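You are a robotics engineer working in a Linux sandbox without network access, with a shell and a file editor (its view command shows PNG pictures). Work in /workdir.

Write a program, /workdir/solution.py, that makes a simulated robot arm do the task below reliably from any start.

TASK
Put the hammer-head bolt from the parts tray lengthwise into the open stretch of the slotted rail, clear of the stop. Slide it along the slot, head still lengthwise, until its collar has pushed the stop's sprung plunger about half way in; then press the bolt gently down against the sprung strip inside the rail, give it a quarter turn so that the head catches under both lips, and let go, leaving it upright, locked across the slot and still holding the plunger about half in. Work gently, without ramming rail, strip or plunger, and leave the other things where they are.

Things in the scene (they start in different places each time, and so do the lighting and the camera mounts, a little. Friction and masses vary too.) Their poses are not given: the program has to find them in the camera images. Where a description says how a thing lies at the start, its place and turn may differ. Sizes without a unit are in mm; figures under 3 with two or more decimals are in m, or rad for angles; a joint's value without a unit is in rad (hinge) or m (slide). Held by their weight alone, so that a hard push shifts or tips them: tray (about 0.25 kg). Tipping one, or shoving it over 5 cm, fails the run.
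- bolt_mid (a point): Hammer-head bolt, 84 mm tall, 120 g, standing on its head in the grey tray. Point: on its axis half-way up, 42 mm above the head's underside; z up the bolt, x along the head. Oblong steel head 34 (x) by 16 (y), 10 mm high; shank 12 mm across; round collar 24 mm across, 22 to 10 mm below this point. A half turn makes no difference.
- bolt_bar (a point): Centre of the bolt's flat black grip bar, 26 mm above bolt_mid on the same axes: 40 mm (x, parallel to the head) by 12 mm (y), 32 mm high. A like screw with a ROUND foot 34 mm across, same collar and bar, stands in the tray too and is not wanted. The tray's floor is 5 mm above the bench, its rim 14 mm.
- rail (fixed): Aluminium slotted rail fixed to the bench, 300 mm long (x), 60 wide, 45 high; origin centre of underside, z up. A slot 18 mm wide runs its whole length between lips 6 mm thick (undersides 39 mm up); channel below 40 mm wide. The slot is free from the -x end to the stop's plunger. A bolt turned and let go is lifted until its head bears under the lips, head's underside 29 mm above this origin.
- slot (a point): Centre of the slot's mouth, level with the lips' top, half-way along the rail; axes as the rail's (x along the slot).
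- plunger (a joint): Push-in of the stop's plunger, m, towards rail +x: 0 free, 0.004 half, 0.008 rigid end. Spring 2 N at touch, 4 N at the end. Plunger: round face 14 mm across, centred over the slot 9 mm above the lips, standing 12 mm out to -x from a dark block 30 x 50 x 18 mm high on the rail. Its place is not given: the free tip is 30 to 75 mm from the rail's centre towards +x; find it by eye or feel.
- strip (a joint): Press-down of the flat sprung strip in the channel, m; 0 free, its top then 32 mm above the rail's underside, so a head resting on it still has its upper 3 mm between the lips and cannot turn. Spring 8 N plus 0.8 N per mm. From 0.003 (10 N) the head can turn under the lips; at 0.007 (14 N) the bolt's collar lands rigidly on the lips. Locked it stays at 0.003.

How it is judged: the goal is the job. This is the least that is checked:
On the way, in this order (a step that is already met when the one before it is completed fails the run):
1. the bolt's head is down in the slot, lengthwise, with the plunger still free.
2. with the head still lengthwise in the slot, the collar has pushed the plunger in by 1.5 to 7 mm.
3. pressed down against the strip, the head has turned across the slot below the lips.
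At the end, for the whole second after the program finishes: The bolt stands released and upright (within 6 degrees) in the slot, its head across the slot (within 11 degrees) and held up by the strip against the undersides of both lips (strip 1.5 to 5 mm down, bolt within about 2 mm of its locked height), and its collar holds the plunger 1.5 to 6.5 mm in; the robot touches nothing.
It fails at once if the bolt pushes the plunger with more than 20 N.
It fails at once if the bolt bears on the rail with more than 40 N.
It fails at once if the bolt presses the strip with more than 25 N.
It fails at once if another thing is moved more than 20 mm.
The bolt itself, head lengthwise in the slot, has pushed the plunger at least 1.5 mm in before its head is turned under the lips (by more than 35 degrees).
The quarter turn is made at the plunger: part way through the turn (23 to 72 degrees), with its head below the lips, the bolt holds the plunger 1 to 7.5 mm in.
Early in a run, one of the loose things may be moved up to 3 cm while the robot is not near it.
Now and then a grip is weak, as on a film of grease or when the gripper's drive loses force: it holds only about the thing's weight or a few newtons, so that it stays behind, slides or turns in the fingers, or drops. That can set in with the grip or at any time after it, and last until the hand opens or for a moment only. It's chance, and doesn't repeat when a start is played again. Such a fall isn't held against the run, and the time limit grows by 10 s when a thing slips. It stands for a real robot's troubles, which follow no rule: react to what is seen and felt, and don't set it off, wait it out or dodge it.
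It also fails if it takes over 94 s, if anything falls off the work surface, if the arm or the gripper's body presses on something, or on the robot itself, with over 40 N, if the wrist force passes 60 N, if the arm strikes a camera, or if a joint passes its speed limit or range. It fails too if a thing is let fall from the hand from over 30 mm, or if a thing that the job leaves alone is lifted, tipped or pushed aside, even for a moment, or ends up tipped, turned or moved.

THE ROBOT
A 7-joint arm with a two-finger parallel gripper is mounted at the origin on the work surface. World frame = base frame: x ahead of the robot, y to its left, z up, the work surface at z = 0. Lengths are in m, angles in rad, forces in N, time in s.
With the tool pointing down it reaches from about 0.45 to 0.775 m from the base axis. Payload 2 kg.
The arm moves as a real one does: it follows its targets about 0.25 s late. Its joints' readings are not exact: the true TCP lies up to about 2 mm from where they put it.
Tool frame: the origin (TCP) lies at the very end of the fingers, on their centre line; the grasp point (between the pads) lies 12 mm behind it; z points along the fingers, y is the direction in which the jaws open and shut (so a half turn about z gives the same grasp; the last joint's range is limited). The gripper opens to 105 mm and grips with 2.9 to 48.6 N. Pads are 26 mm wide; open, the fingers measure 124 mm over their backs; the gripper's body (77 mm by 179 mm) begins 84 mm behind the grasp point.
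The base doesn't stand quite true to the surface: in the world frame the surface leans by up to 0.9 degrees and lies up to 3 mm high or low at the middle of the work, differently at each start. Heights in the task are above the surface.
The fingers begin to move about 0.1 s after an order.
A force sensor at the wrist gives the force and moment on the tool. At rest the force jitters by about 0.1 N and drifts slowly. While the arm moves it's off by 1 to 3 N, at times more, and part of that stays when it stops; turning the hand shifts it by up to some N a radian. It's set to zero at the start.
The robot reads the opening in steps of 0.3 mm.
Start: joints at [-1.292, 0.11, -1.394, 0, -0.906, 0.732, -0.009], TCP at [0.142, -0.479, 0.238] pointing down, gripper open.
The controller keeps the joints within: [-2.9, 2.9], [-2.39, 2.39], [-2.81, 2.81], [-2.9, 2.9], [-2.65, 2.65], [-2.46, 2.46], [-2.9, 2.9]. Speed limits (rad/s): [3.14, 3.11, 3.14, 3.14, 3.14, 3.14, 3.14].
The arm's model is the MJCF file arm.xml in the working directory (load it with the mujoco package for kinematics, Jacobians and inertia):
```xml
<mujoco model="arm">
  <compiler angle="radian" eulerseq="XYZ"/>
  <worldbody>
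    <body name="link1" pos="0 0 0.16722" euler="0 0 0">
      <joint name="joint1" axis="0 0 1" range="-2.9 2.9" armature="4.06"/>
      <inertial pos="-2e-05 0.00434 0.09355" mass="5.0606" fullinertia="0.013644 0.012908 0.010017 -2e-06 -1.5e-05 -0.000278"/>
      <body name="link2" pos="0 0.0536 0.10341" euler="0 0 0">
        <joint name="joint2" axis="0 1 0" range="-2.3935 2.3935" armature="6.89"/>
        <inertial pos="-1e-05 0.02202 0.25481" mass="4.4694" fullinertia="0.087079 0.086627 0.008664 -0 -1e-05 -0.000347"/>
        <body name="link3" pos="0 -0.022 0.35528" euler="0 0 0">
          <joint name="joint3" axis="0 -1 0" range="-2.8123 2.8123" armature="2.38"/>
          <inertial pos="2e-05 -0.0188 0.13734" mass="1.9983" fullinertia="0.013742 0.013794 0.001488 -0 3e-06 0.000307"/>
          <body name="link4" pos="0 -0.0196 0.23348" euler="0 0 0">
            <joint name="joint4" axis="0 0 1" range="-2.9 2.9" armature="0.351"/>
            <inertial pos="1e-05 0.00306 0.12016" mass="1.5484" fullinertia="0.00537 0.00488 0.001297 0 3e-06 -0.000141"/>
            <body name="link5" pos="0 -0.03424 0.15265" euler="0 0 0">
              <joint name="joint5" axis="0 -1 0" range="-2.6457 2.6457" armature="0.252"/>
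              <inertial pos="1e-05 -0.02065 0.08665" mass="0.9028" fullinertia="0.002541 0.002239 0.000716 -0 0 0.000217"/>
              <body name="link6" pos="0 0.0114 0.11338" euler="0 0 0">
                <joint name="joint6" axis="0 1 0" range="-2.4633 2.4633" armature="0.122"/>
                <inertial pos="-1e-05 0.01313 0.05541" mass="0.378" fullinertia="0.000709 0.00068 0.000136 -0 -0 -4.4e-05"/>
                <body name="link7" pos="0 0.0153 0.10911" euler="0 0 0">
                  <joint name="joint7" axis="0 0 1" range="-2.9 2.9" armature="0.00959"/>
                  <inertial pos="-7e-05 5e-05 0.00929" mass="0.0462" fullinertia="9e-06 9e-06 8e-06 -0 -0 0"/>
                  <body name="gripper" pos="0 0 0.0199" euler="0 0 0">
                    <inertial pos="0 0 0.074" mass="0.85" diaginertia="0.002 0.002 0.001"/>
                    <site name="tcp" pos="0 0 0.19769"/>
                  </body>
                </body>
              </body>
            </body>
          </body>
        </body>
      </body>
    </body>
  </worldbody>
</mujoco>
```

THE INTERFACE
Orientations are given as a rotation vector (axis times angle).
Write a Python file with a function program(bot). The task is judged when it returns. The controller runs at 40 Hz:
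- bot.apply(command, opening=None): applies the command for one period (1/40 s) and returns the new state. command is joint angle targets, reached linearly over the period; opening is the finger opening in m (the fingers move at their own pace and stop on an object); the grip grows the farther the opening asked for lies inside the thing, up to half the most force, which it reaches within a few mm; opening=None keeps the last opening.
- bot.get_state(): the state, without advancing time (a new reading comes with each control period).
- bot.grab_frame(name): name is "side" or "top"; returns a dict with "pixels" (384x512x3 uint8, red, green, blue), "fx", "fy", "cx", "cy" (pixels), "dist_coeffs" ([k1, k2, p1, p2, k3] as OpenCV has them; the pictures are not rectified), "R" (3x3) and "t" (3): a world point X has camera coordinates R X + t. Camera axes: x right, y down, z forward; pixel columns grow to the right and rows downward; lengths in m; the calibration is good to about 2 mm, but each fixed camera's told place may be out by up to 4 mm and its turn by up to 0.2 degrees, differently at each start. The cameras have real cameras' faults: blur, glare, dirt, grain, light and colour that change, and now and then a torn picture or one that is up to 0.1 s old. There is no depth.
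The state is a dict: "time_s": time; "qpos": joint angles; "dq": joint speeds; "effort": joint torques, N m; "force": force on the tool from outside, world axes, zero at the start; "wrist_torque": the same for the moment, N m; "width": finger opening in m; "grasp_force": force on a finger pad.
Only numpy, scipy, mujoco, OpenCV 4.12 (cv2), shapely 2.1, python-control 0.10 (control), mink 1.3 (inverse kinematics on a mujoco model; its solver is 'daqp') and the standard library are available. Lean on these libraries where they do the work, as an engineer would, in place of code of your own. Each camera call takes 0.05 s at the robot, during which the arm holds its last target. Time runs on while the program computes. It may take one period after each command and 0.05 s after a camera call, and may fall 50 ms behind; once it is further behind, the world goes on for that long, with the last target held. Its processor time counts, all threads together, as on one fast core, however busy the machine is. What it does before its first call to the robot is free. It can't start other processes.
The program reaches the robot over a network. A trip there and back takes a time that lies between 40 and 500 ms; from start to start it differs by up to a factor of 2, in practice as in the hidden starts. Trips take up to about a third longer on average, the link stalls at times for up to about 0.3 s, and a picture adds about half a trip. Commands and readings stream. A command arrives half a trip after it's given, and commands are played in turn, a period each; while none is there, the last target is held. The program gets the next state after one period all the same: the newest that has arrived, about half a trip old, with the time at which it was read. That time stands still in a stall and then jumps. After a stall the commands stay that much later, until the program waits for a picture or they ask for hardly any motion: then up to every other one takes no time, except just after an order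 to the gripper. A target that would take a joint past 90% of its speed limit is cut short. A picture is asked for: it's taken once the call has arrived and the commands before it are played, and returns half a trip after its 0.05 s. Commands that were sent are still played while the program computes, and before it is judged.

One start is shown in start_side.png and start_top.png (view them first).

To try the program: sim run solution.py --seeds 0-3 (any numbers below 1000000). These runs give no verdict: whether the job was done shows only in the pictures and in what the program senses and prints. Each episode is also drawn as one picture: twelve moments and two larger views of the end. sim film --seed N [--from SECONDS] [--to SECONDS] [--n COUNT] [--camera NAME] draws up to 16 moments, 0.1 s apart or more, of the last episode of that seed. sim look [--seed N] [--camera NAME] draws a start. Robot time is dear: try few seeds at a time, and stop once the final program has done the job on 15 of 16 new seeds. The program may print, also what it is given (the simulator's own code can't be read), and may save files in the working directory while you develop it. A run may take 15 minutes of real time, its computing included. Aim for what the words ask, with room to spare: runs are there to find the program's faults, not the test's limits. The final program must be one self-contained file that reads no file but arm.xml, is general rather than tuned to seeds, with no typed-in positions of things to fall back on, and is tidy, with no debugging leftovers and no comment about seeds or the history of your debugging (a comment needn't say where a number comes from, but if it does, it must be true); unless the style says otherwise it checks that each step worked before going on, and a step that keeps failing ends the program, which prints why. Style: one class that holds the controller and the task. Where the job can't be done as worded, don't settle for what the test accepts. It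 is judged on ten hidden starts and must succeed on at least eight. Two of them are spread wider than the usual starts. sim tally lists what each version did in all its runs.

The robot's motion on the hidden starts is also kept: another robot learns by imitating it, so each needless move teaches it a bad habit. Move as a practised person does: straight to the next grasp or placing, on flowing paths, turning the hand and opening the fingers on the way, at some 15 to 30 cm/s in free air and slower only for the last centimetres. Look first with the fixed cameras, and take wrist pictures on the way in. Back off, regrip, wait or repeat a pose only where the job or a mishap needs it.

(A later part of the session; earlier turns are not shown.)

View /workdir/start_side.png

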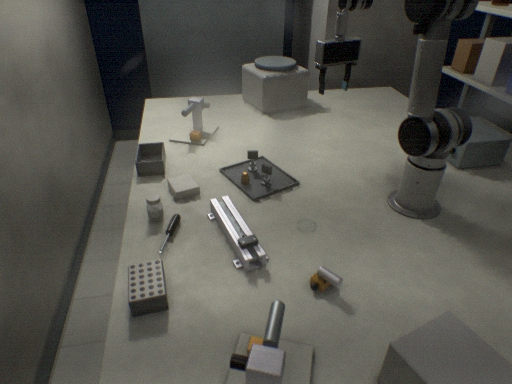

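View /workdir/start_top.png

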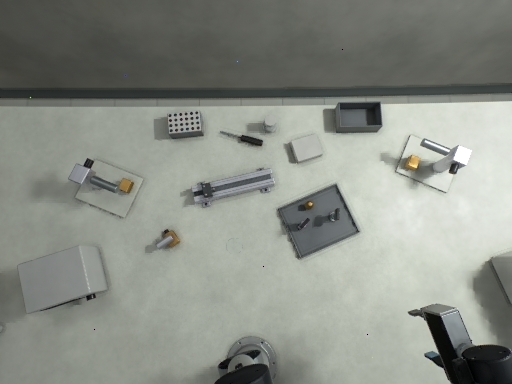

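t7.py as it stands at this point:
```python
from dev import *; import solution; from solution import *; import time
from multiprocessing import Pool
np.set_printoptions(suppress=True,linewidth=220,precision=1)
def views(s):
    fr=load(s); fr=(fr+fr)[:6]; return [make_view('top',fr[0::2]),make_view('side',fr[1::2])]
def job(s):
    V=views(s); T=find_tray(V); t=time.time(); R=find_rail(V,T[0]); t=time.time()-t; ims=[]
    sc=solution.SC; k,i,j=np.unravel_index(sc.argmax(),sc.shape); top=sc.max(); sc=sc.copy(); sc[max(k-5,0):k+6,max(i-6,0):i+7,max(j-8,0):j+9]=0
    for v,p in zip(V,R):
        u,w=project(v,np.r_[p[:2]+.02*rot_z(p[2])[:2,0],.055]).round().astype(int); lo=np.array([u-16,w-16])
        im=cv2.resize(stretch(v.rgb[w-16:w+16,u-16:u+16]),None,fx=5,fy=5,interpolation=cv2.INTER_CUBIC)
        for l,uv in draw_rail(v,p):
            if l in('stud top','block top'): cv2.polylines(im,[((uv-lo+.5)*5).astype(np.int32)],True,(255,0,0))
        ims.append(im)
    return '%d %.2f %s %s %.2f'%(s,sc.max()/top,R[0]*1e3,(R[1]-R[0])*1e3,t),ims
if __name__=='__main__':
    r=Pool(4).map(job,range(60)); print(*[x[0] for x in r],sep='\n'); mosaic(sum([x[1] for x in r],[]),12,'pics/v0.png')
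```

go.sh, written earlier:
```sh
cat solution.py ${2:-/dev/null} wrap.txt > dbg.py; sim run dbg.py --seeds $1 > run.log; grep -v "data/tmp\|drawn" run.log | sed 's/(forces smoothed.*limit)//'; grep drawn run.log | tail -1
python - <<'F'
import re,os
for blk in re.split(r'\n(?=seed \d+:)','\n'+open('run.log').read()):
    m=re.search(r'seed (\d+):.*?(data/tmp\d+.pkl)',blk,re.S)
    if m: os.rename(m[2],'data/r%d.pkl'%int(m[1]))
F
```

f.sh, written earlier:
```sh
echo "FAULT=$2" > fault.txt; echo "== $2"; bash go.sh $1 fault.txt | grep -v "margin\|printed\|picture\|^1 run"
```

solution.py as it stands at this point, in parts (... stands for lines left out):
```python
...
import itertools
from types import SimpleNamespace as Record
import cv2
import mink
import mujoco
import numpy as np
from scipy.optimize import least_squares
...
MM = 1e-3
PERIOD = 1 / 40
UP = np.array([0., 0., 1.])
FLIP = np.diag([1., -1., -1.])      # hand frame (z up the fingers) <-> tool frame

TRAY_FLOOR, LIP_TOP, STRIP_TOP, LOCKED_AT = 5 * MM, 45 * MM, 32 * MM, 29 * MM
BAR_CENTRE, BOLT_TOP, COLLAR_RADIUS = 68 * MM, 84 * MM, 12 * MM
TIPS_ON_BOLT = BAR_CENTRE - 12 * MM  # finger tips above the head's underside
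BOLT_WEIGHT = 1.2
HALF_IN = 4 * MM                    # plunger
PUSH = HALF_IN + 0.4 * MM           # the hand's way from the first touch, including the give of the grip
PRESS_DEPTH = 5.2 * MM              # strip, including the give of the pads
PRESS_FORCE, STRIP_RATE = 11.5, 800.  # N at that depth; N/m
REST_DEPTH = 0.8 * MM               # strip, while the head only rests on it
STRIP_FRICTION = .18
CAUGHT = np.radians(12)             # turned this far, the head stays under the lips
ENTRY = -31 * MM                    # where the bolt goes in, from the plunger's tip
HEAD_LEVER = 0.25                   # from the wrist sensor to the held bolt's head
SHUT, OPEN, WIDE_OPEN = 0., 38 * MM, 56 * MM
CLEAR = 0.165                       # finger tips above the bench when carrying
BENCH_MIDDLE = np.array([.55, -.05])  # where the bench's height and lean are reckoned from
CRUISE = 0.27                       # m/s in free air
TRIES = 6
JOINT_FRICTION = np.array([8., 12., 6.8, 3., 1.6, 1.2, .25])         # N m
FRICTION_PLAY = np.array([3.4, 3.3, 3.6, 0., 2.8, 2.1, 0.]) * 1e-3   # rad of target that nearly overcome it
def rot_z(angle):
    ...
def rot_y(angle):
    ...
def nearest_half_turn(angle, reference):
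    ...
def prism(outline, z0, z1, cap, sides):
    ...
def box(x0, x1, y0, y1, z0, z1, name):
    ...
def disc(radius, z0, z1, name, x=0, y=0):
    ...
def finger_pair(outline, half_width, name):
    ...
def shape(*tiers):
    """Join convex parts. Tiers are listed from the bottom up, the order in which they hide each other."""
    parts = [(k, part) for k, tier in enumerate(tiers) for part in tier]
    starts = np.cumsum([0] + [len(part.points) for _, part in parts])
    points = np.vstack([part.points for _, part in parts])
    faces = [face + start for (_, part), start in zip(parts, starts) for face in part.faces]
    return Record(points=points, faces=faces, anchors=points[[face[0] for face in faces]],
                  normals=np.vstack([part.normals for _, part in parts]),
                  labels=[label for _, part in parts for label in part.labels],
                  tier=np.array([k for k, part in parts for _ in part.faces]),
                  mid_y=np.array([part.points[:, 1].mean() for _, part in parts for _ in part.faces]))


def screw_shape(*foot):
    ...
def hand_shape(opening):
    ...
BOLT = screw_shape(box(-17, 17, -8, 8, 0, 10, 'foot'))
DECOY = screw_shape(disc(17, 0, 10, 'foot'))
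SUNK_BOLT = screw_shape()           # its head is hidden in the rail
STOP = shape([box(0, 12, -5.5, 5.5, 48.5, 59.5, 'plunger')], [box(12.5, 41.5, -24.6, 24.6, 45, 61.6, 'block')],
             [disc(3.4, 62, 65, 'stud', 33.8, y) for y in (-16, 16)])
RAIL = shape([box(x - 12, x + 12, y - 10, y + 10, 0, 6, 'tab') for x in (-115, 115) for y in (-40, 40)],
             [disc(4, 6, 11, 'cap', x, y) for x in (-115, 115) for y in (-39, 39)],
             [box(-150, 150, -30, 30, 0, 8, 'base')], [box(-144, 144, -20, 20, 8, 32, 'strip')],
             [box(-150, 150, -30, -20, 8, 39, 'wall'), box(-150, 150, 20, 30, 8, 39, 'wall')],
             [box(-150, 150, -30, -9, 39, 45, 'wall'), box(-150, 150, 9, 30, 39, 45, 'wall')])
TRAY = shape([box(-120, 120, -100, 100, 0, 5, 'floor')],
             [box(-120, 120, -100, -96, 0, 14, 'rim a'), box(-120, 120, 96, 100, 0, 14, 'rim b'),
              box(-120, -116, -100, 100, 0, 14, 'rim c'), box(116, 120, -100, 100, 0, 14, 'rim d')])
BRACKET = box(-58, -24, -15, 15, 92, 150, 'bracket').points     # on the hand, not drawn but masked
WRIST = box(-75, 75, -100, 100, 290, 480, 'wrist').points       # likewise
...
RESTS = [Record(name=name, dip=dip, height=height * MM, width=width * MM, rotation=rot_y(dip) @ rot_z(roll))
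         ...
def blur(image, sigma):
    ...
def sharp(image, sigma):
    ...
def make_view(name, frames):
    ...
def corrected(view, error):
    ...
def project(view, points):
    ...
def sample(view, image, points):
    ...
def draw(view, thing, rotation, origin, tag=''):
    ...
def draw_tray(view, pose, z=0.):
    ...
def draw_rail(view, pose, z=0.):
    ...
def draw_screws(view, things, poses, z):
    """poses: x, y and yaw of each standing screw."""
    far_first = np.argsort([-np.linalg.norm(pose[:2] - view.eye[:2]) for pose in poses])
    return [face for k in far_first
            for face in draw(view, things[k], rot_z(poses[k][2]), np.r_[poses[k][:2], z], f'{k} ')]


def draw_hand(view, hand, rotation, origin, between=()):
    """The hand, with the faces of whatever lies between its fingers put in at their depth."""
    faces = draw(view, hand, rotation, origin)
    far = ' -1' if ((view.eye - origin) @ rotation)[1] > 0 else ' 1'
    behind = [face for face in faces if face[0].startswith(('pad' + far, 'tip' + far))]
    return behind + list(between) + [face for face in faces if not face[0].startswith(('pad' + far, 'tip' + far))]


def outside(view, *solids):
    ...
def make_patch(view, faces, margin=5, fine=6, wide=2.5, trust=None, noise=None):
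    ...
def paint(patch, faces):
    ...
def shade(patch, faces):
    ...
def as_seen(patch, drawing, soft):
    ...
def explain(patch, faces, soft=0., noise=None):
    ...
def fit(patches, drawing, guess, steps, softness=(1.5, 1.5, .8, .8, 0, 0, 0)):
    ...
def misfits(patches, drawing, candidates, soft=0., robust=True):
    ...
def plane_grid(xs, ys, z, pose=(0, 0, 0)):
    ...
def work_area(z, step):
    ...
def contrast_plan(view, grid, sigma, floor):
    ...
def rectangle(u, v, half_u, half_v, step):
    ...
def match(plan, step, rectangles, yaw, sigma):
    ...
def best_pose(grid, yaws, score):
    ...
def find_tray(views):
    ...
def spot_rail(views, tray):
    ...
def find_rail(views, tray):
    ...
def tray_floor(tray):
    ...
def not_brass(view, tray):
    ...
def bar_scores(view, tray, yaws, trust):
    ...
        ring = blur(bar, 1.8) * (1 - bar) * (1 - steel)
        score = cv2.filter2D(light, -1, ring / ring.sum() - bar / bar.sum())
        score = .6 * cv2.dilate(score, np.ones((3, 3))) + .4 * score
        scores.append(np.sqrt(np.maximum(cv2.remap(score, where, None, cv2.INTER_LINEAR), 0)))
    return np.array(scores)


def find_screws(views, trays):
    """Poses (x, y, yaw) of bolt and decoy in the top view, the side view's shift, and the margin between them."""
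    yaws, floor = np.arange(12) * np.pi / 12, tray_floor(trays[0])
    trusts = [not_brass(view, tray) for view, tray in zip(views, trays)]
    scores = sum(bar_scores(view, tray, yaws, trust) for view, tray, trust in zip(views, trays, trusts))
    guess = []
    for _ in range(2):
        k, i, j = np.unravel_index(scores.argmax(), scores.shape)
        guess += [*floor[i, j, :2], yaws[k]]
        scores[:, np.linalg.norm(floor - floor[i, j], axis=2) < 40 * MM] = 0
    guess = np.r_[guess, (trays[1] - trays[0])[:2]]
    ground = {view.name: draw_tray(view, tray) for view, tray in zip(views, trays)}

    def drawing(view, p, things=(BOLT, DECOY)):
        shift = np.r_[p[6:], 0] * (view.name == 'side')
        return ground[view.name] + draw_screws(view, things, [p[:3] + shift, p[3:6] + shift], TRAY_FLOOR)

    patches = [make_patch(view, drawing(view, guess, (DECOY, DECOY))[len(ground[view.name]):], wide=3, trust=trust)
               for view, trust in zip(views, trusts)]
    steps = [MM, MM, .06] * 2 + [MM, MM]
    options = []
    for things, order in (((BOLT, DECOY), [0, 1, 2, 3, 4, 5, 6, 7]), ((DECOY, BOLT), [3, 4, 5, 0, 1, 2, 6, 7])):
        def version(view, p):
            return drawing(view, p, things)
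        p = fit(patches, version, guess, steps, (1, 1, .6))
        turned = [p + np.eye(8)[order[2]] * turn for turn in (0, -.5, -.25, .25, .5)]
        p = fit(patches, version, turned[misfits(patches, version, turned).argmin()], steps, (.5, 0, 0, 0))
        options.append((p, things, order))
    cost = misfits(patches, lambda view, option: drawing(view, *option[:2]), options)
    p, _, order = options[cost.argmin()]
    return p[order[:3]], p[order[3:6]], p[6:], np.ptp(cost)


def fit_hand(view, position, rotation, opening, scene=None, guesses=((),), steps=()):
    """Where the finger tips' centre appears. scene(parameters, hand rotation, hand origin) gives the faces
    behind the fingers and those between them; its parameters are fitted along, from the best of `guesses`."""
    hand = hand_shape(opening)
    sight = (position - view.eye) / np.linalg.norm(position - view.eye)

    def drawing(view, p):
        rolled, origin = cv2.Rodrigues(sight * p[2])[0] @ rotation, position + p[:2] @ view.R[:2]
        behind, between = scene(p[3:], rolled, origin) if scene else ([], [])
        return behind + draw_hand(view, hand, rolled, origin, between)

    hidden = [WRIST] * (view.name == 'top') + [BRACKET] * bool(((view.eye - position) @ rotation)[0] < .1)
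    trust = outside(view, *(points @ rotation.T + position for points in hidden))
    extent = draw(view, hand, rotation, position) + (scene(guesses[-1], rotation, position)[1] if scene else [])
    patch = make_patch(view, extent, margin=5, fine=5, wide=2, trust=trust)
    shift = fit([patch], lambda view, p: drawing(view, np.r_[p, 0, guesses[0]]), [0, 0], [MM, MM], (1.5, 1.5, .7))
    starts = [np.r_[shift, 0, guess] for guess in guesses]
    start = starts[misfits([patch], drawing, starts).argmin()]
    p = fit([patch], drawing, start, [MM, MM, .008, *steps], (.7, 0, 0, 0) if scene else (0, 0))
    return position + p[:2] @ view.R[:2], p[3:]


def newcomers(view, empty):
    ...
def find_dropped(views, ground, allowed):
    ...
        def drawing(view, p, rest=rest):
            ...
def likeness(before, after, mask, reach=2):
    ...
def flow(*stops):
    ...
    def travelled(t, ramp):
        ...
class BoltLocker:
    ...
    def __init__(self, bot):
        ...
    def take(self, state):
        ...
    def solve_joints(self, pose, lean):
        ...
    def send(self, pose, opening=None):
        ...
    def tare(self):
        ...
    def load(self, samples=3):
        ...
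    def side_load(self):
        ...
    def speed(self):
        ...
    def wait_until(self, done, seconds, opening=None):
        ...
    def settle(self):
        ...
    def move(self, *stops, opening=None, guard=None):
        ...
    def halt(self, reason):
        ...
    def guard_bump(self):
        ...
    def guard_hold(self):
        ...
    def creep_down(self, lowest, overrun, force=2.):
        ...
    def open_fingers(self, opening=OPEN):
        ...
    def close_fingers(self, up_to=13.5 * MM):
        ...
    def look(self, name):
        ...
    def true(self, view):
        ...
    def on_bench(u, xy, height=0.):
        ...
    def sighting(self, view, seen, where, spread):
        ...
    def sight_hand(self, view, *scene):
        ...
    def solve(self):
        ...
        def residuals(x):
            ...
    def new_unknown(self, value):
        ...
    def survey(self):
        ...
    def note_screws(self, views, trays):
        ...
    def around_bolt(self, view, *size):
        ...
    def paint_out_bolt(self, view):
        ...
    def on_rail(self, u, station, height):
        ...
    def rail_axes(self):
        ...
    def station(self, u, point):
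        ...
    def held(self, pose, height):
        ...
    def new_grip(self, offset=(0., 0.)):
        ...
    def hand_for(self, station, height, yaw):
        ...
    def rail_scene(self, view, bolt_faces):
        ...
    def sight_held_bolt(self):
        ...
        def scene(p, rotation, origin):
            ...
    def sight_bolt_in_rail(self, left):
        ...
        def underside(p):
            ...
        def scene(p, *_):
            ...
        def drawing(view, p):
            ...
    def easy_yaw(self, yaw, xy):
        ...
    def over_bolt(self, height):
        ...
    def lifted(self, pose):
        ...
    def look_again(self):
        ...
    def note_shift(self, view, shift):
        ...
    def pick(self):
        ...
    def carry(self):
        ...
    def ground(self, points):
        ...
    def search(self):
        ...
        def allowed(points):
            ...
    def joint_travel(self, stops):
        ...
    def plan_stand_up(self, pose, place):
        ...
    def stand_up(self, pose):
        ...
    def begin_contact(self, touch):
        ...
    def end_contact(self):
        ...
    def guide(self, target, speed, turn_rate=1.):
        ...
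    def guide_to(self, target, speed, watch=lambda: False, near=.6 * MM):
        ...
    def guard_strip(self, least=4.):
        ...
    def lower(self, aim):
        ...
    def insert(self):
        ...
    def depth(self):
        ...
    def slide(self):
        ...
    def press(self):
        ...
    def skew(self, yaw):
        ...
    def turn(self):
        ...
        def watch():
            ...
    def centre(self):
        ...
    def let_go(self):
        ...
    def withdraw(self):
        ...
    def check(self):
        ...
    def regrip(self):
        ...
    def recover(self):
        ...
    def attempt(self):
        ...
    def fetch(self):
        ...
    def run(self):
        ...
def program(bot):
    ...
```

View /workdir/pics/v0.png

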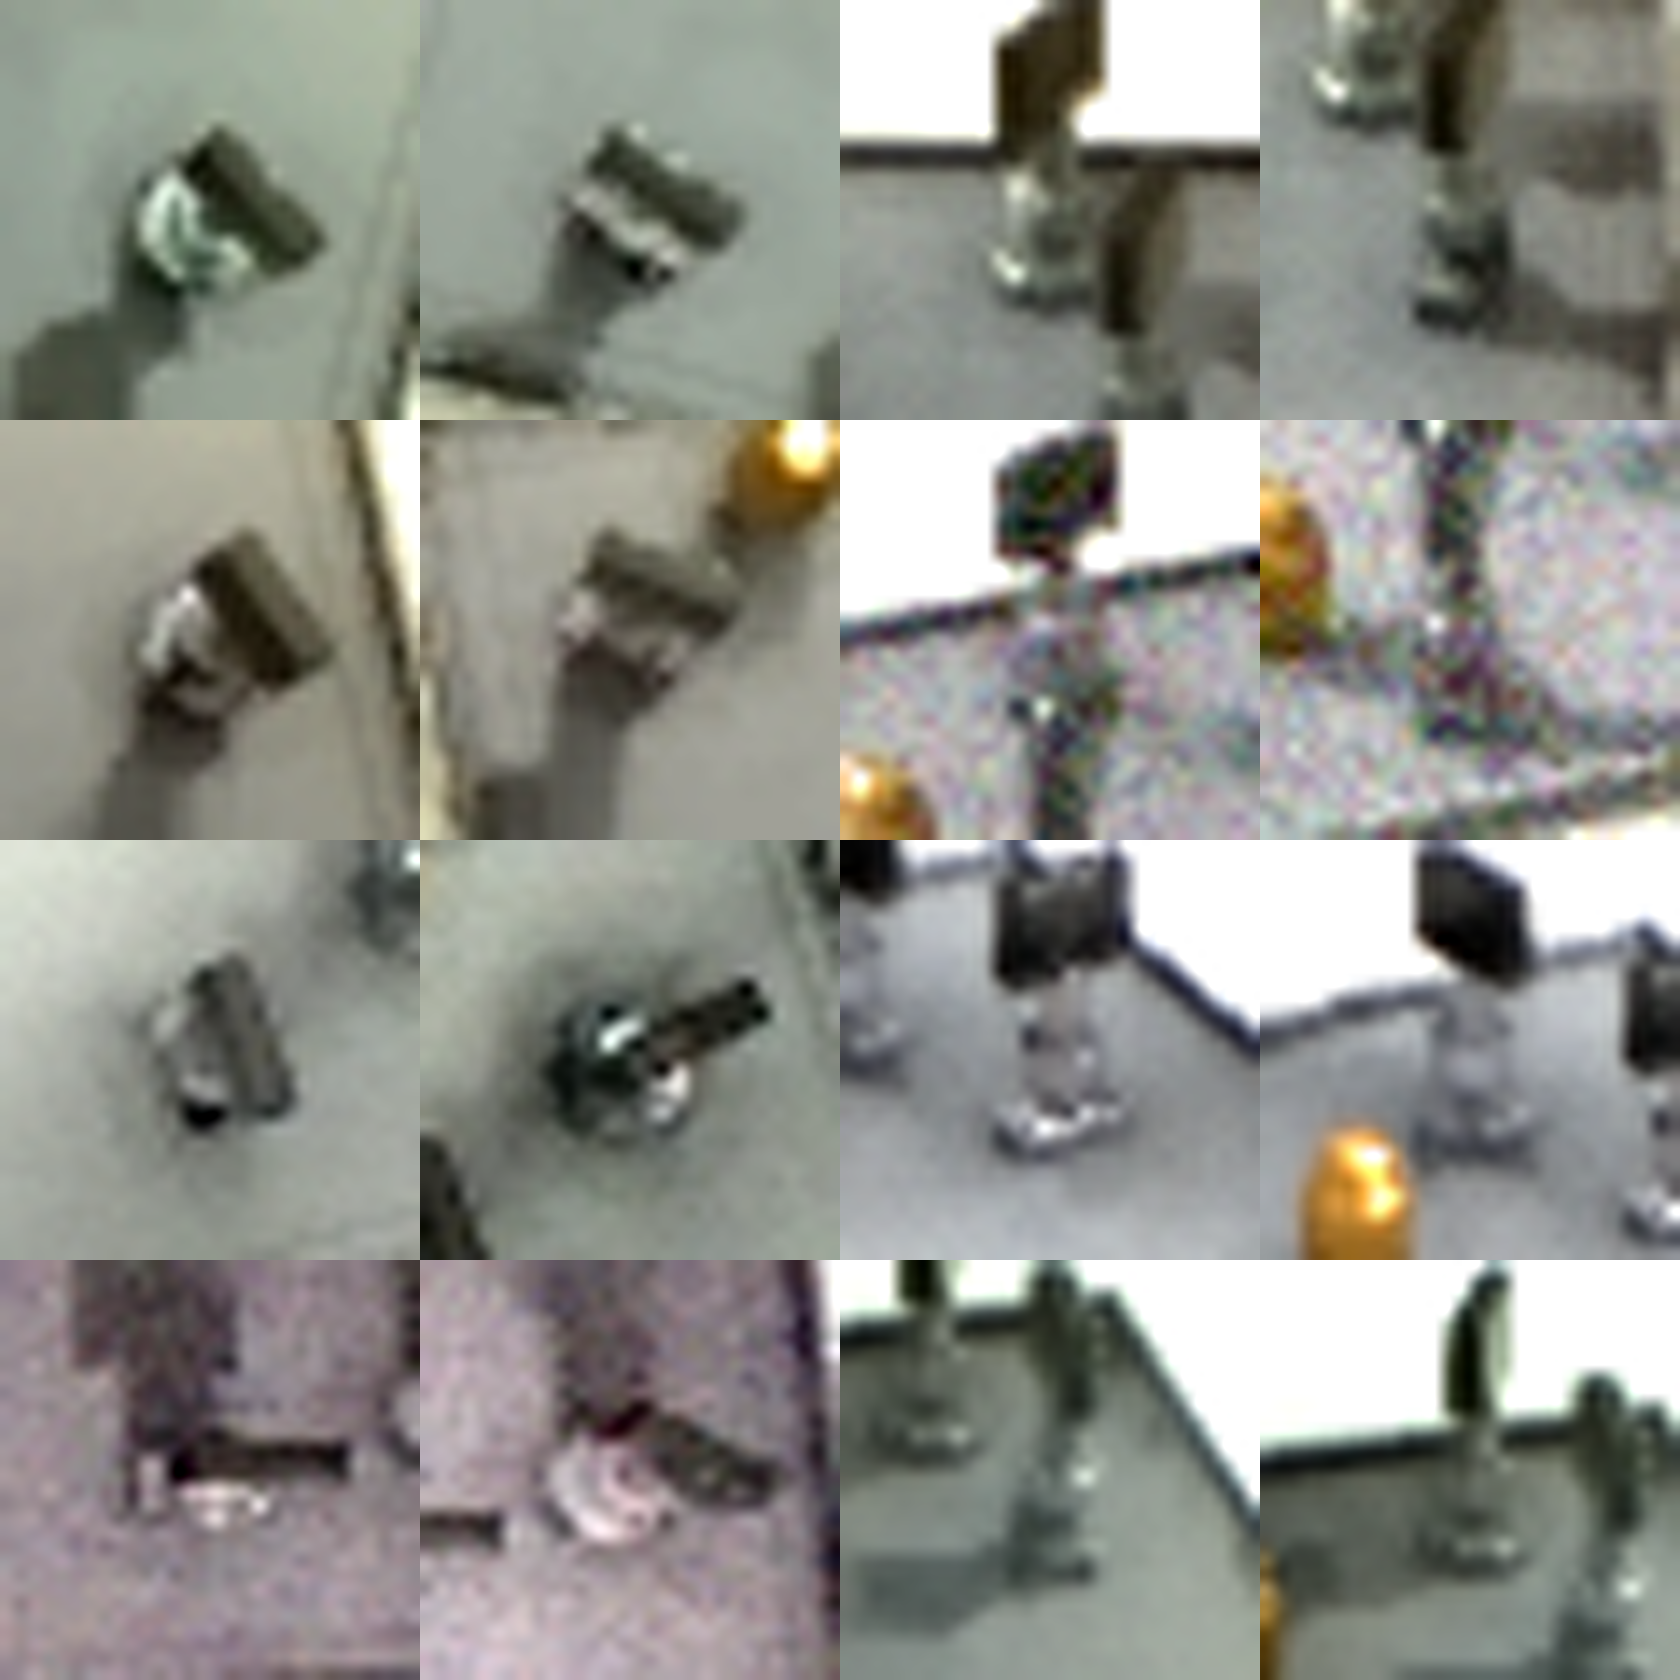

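```bash
cd /workdir; export OMP_NUM_THREADS=1 OPENBLAS_NUM_THREADS=1; cp solution.py sol_before_shadow.py
cat > t13.py <<'E'
from t7 import *
import pickle,sys,os
def job(s):
    V=views(s); T=find_tray(V); t=time.process_time(); b,d,sh,m=find_screws(V,T); return b,d,m,time.process_time()-t
if __name__=='__main__':
    r=Pool(4).map(job,range(60))
    if not os.path.exists('truth.pkl'):
        pickle.dump([(x[1],x[0]) if s in(38,42) else x[:2] for s,x in enumerate(r)],open('truth.pkl','wb'))
    tr=pickle.load(open('truth.pkl','rb'))
    o=[(round(x[2]*(1 if np.linalg.norm(x[0][:2]-t[0][:2])<.01 else -1)),s) for s,(x,t) in enumerate(zip(r,tr))]
    print(sorted(o)[:14], 'time',np.mean([x[3] for x in r]))
    e=np.array([np.r_[(x[0]-t[0])[:2]*1e3,np.degrees(nearest_half_turn(x[0][2]-t[0][2],0))] for x,t in zip(r,tr)])
    print('std',e.std(0),'max',abs(e).max(0),abs(e).argmax(0))
E
python t13.py
python - <<'E'
s=open('solution.py').read()
s=s.replace("""    return Record(points=points, faces=faces, anchors""","""    return Record(points=points, faces=faces, parts=[part.points for _, part in parts], anchors""")
s=s.replace('''def draw_hand(view''','''def draw_shadow(view, thing, pose, z, slant):
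    """A standing thing's shadow on the floor. slant: the level way a ray of light goes for each unit it falls."""
    flat = rot_z(pose[2]).T * [1, 1, 0] + np.outer(UP, np.r_[slant, 0])
    return [('shadow', cv2.convexHull(project(view, part @ flat + np.r_[pose[:2], z]).astype(np.float32))[:, 0])
            for part in thing.parts]


def draw_hand(view''')
s=s.replace('''def find_screws(''','''def light_slant(view, feet):
    """The slant (see draw_shadow) along which dark streaks run out from the screws' feet."""
    rays = np.array([rot_z(angle)[:, 0] for angle in np.radians(np.arange(0, 360, 5))])
    way = np.arange(24, 50, 2)[:, None, None] * MM * rays
    darkness = sum(sample(view, np.log(view.grey + 15), np.r_[foot, TRAY_FLOOR] + way).mean(0) for foot in feet)
    return .8 * rays[darkness.argmin(), :2]


def find_screws(''')
old=s[s.index("    guess = np.r_[guess, (trays[1]"):s.index("def fit_hand")]
new='''    guess = np.r_[guess, (trays[1] - trays[0])[:2], light_slant(views[0], [guess[:2], guess[3:5]])]
    ground = {view.name: draw_tray(view, tray) for view, tray in zip(views, trays)}

    def places(view, p):
        return p[:6].reshape(2, 3) + np.r_[p[6:8], 0] * (view.name == 'side')

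    def drawing(view, p, things):
        shadows = [face for thing, pose in zip(things, places(view, p))
                   for face in draw_shadow(view, thing, pose, TRAY_FLOOR, p[8:])]
        return ground[view.name] + shadows + draw_screws(view, things, places(view, p), TRAY_FLOOR)

    patches = [make_patch(view, draw_screws(view, (DECOY, DECOY), places(view, guess), TRAY_FLOOR), wide=3, trust=trust)
               for view, trust in zip(views, trusts)]
    steps = [MM, MM, .06] * 2 + [MM, MM, .05, .05]
    options = []
    for things, order in (((BOLT, DECOY), [0, 1, 2, 3, 4, 5]), ((DECOY, BOLT), [3, 4, 5, 0, 1, 2])):
        def version(view, p):
            return drawing(view, p, things)
        p = fit(patches, version, guess, steps, (1, 1, .6))
        turned = [p + np.eye(10)[order[2]] * turn for turn in (0, -.5, -.25, .25, .5)]
        p = fit(patches, version, turned[misfits(patches, version, turned).argmin()], steps, (.5, 0, 0, 0))
        options.append((p, things, order))
    cost = misfits(patches, lambda view, option: drawing(view, *option[:2]), options)
    p, _, order = options[cost.argmin()]
    return p[order[:3]], p[order[3:]], p[6:8], np.ptp(cost)


'''
s=s.replace(old,new)
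open('solution.py','w').write(s)
E
python t13.py
```

```text
[(-35, 38), (-16, 42), (103, 45), (142, 31), (185, 8), (185, 24), (196, 54), (215, 27), (220, 1), (231, 30), (234, 33), (234, 48), (235, 41), (238, 3)] time 0.6386188720833335
std [ 1.8 21.5  3.6] max [ 14.4 139.   25.8] [42 42 42]
[(121, 45), (126, 42), (149, 8), (193, 24), (200, 48), (201, 58), (228, 54), (231, 3), (238, 29), (270, 26), (280, 28), (280, 31), (286, 16), (288, 17)] time 1.0660569915166669
std [0.5 0.4 1.1] max [3.4 1.8 7.3] [42 42 42]
```

```bash
cd /workdir; awk 'length>120{print NR": "$0}' solution.py; cat f.sh fault.txt wrap.txt go.sh
```

```text
100:     return Record(points=points, faces=faces, parts=[part.points for _, part in parts], anchors=points[[face[0] for face in faces]],
142: # The ways the bolt can rest. dip: angle of its axis from the vertical; height: of the bar's centre; width: for the jaws.
393:         pose = fit([patch], lambda view, p: draw_rail(view, np.r_[p, guess[3]]), guess[:3], [MM, MM, .008], (2, 1.5, 1, .5))
756:             return np.concatenate([fact(u) for fact in self.facts] + [fact(u) / .3 for fact in older] + [newest(u) / .1])
1067:             self.aim = self.aim + gap / max(1, np.linalg.norm(gap[:3]) / speed / PERIOD, abs(gap[3]) / turn_rate / PERIOD)
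1099:         self.move(np.r_[aim[:2], min(self.command[2], aim[2] + LIP_TOP - STRIP_TOP + 7 * MM), aim[3]], guard=self.guard_hold)
echo "FAULT=$2" > fault.txt; echo "== $2"; bash go.sh $1 fault.txt | grep -v "margin\|printed\|picture\|^1 run"
FAULT=('weak','press',.3);GAUGE=1


AUDIT=True
import pickle as _pk, os as _os, traceback as _tb
def program(bot):
    rec=[];frames=[];marks=[]
    class B:
        def apply(s,q,o=None):
            o=inject(o)
            st=bot.apply(q,o); rec.append(dict(st,cmd=L.command.copy(),o=o,zero=L.zero.copy())); return st
        def get_state(s): return bot.get_state()
        def grab_frame(s,n):
            f=bot.grab_frame(n); frames.append((n,f,bot.get_state())); return f
    fs=dict(n=0,done=False)
    def inject(o):
        F=globals().get('FAULT')
        if not F or fs['done'] or not any(m[0]==F[1] for m in marks): return o
        fs['n']+=1; k=fs['n']-int(F[2]*40)
        if k<0: return o
        if F[0]=='drop':
            if k==12: fs['done']=True; return 0.
            return .017
        if o is not None and o>.02: fs['done']=True; return o
        return .01195
    L=BoltLocker(B())
    def timed(n):
        f=getattr(L,n)
        def g(*a,**k):
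            marks.append((n,round(bot.get_state()['time_s'],1))); return f(*a,**k)
        setattr(L,n,g)
    for n in 'survey pick look_again carry insert slide press turn centre let_go check regrip stand_up search recover'.split():
        if hasattr(L,n): timed(n)
    if globals().get('GAUGE'):
        lg=L.let_go
        def gauge():
            a=L.rail_axes()[0]; p0=L.pose.copy(); aim=L.aim.copy(); d0=L.depth()
            L.guide_to(aim+np.r_[a*.009,0],.0025,lambda:-L.side_load()@a>8)
            print('GAUGE believed',round(d0*1e3,2),'true',round(8-(L.pose-p0)[:3]@a*1e3,2)); L.guide_to(aim,.006); lg()
        L.let_go=gauge
    np.set_printoptions(suppress=True,precision=2,linewidth=200)
    try: L.run()
    except Exception: print(_tb.format_exc())
    if AUDIT and L.in_rail:
        L.move(L.command+[0,0,.05,0],np.r_[rot_z(.55)@L.command[:3]+[0,0,.05],L.command[3]+.55]); L.settle(); marks.append(('audit',len(frames)))
        L.look('top'); L.look('side')
    print(' '.join('%s %s'%m for m in marks))
    fn='data/tmp%d.pkl'%_os.getpid(); print(fn); _pk.dump((rec,frames,marks,L.unknowns),open(fn,'wb'))
cat solution.py ${2:-/dev/null} wrap.txt > dbg.py; sim run dbg.py --seeds $1 > run.log; grep -v "data/tmp\|drawn" run.log | sed 's/(forces smoothed.*limit)//'; grep drawn run.log | tail -1
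python - <<'F'
import re,os
for blk in re.split(r'\n(?=seed \d+:)','\n'+open('run.log').read()):
    m=re.search(r'seed (\d+):.*?(data/tmp\d+.pkl)',blk,re.S)
    if m: os.rename(m[2],'data/r%d.pkl'%int(m[1]))
F
```

```bash
cd /workdir; export OMP_NUM_THREADS=1 OPENBLAS_NUM_THREADS=1
python - <<'E'
s=open('solution.py').read()
def r(a,b):
    global s
    assert s.count(a)==1,a
    s=s.replace(a,b)
r("""parts=[part.points for _, part in parts], anchors=points[[face[0] for face in faces]],
""","""anchors=points[[face[0] for face in faces]],
                  parts=[part.points for _, part in parts],
""")
r("# The ways the bolt can rest. dip: angle of its axis from the vertical; height: of the bar's centre; width: for the jaws.",
  "# The ways the bolt can rest. dip: of its axis from the vertical; height: of the bar's centre; width: for the jaws.")
r("guess[:3], [MM, MM, .008], (2, 1.5, 1, .5))","guess[:3], [MM, MM, .008],\n                   (2, 1.5, 1, .5))")
r("""            return np.concatenate([fact(u) for fact in self.facts] + [fact(u) / .3 for fact in older] + [newest(u) / .1])
""","""            hand = [fact(u) / .3 for fact in older] + [newest(u) / .1]
            return np.concatenate([fact(u) for fact in self.facts] + hand)
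""")
r("""            self.aim = self.aim + gap / max(1, np.linalg.norm(gap[:3]) / speed / PERIOD, abs(gap[3]) / turn_rate / PERIOD)
""","""            seconds = max(PERIOD, np.linalg.norm(gap[:3]) / speed, abs(gap[3]) / turn_rate)
            self.aim = self.aim + gap * PERIOD / seconds
""")
r("""        self.move(np.r_[aim[:2], min(self.command[2], aim[2] + LIP_TOP - STRIP_TOP + 7 * MM), aim[3]], guard=self.guard_hold)
""","""        over_lips = aim[2] + LIP_TOP - STRIP_TOP + 7 * MM
        self.move(np.r_[aim[:2], min(self.command[2], over_lips), aim[3]], guard=self.guard_hold)
""")
r("BOLT_WEIGHT = 1.2\n","BOLT_WEIGHT = 1.2                   # N\n")
r("STRIP_FRICTION = .18\n","STRIP_FRICTION = .18                # drag on the sliding head for each N it bears\n")
open('solution.py','w').write(s)
E
bash f.sh 25 "('drop','carry',1.4)"; bash go.sh 42
```

```text
== ('drop','carry',1.4)
seed 25: ran (41.69 s, 3.52 s of it while the program computed)
  peaks : {'wrist_N': 11.82, 'joint_speed': 0.56}
    At 9.4 s: the bolt has slipped out of the fingers.
    The bolt is standing at x = 0.526, y = -0.017.
    Locked: the plunger is seen 3.8 mm in, the head 3 degrees off square.
    survey 0.0 pick 2.5 carry 7.3 recover 9.4 search 9.4 pick 14.7 carry 20.2 insert 23.8 slide 27.6 press 30.3 turn 31.3 centre 33.2 let_go 33.8 check 36.9 audit 27
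seed 42: ran (31.47 s, 2.78 s of it while the program computed)
  peaks : {'wrist_N': 11.81, 'joint_speed': 0.56}
  printed:
    Locked: the plunger is seen 2.2 mm in, the head 0 degrees off square.
    survey 0.0 pick 2.6 carry 7.9 insert 12.1 slide 16.0 press 19.2 turn 20.4 centre 22.3 let_go 22.9 check 26.3 audit 18
1 run
seed 42 drawn, picture: /workdir/pics/film_100_42.png
```

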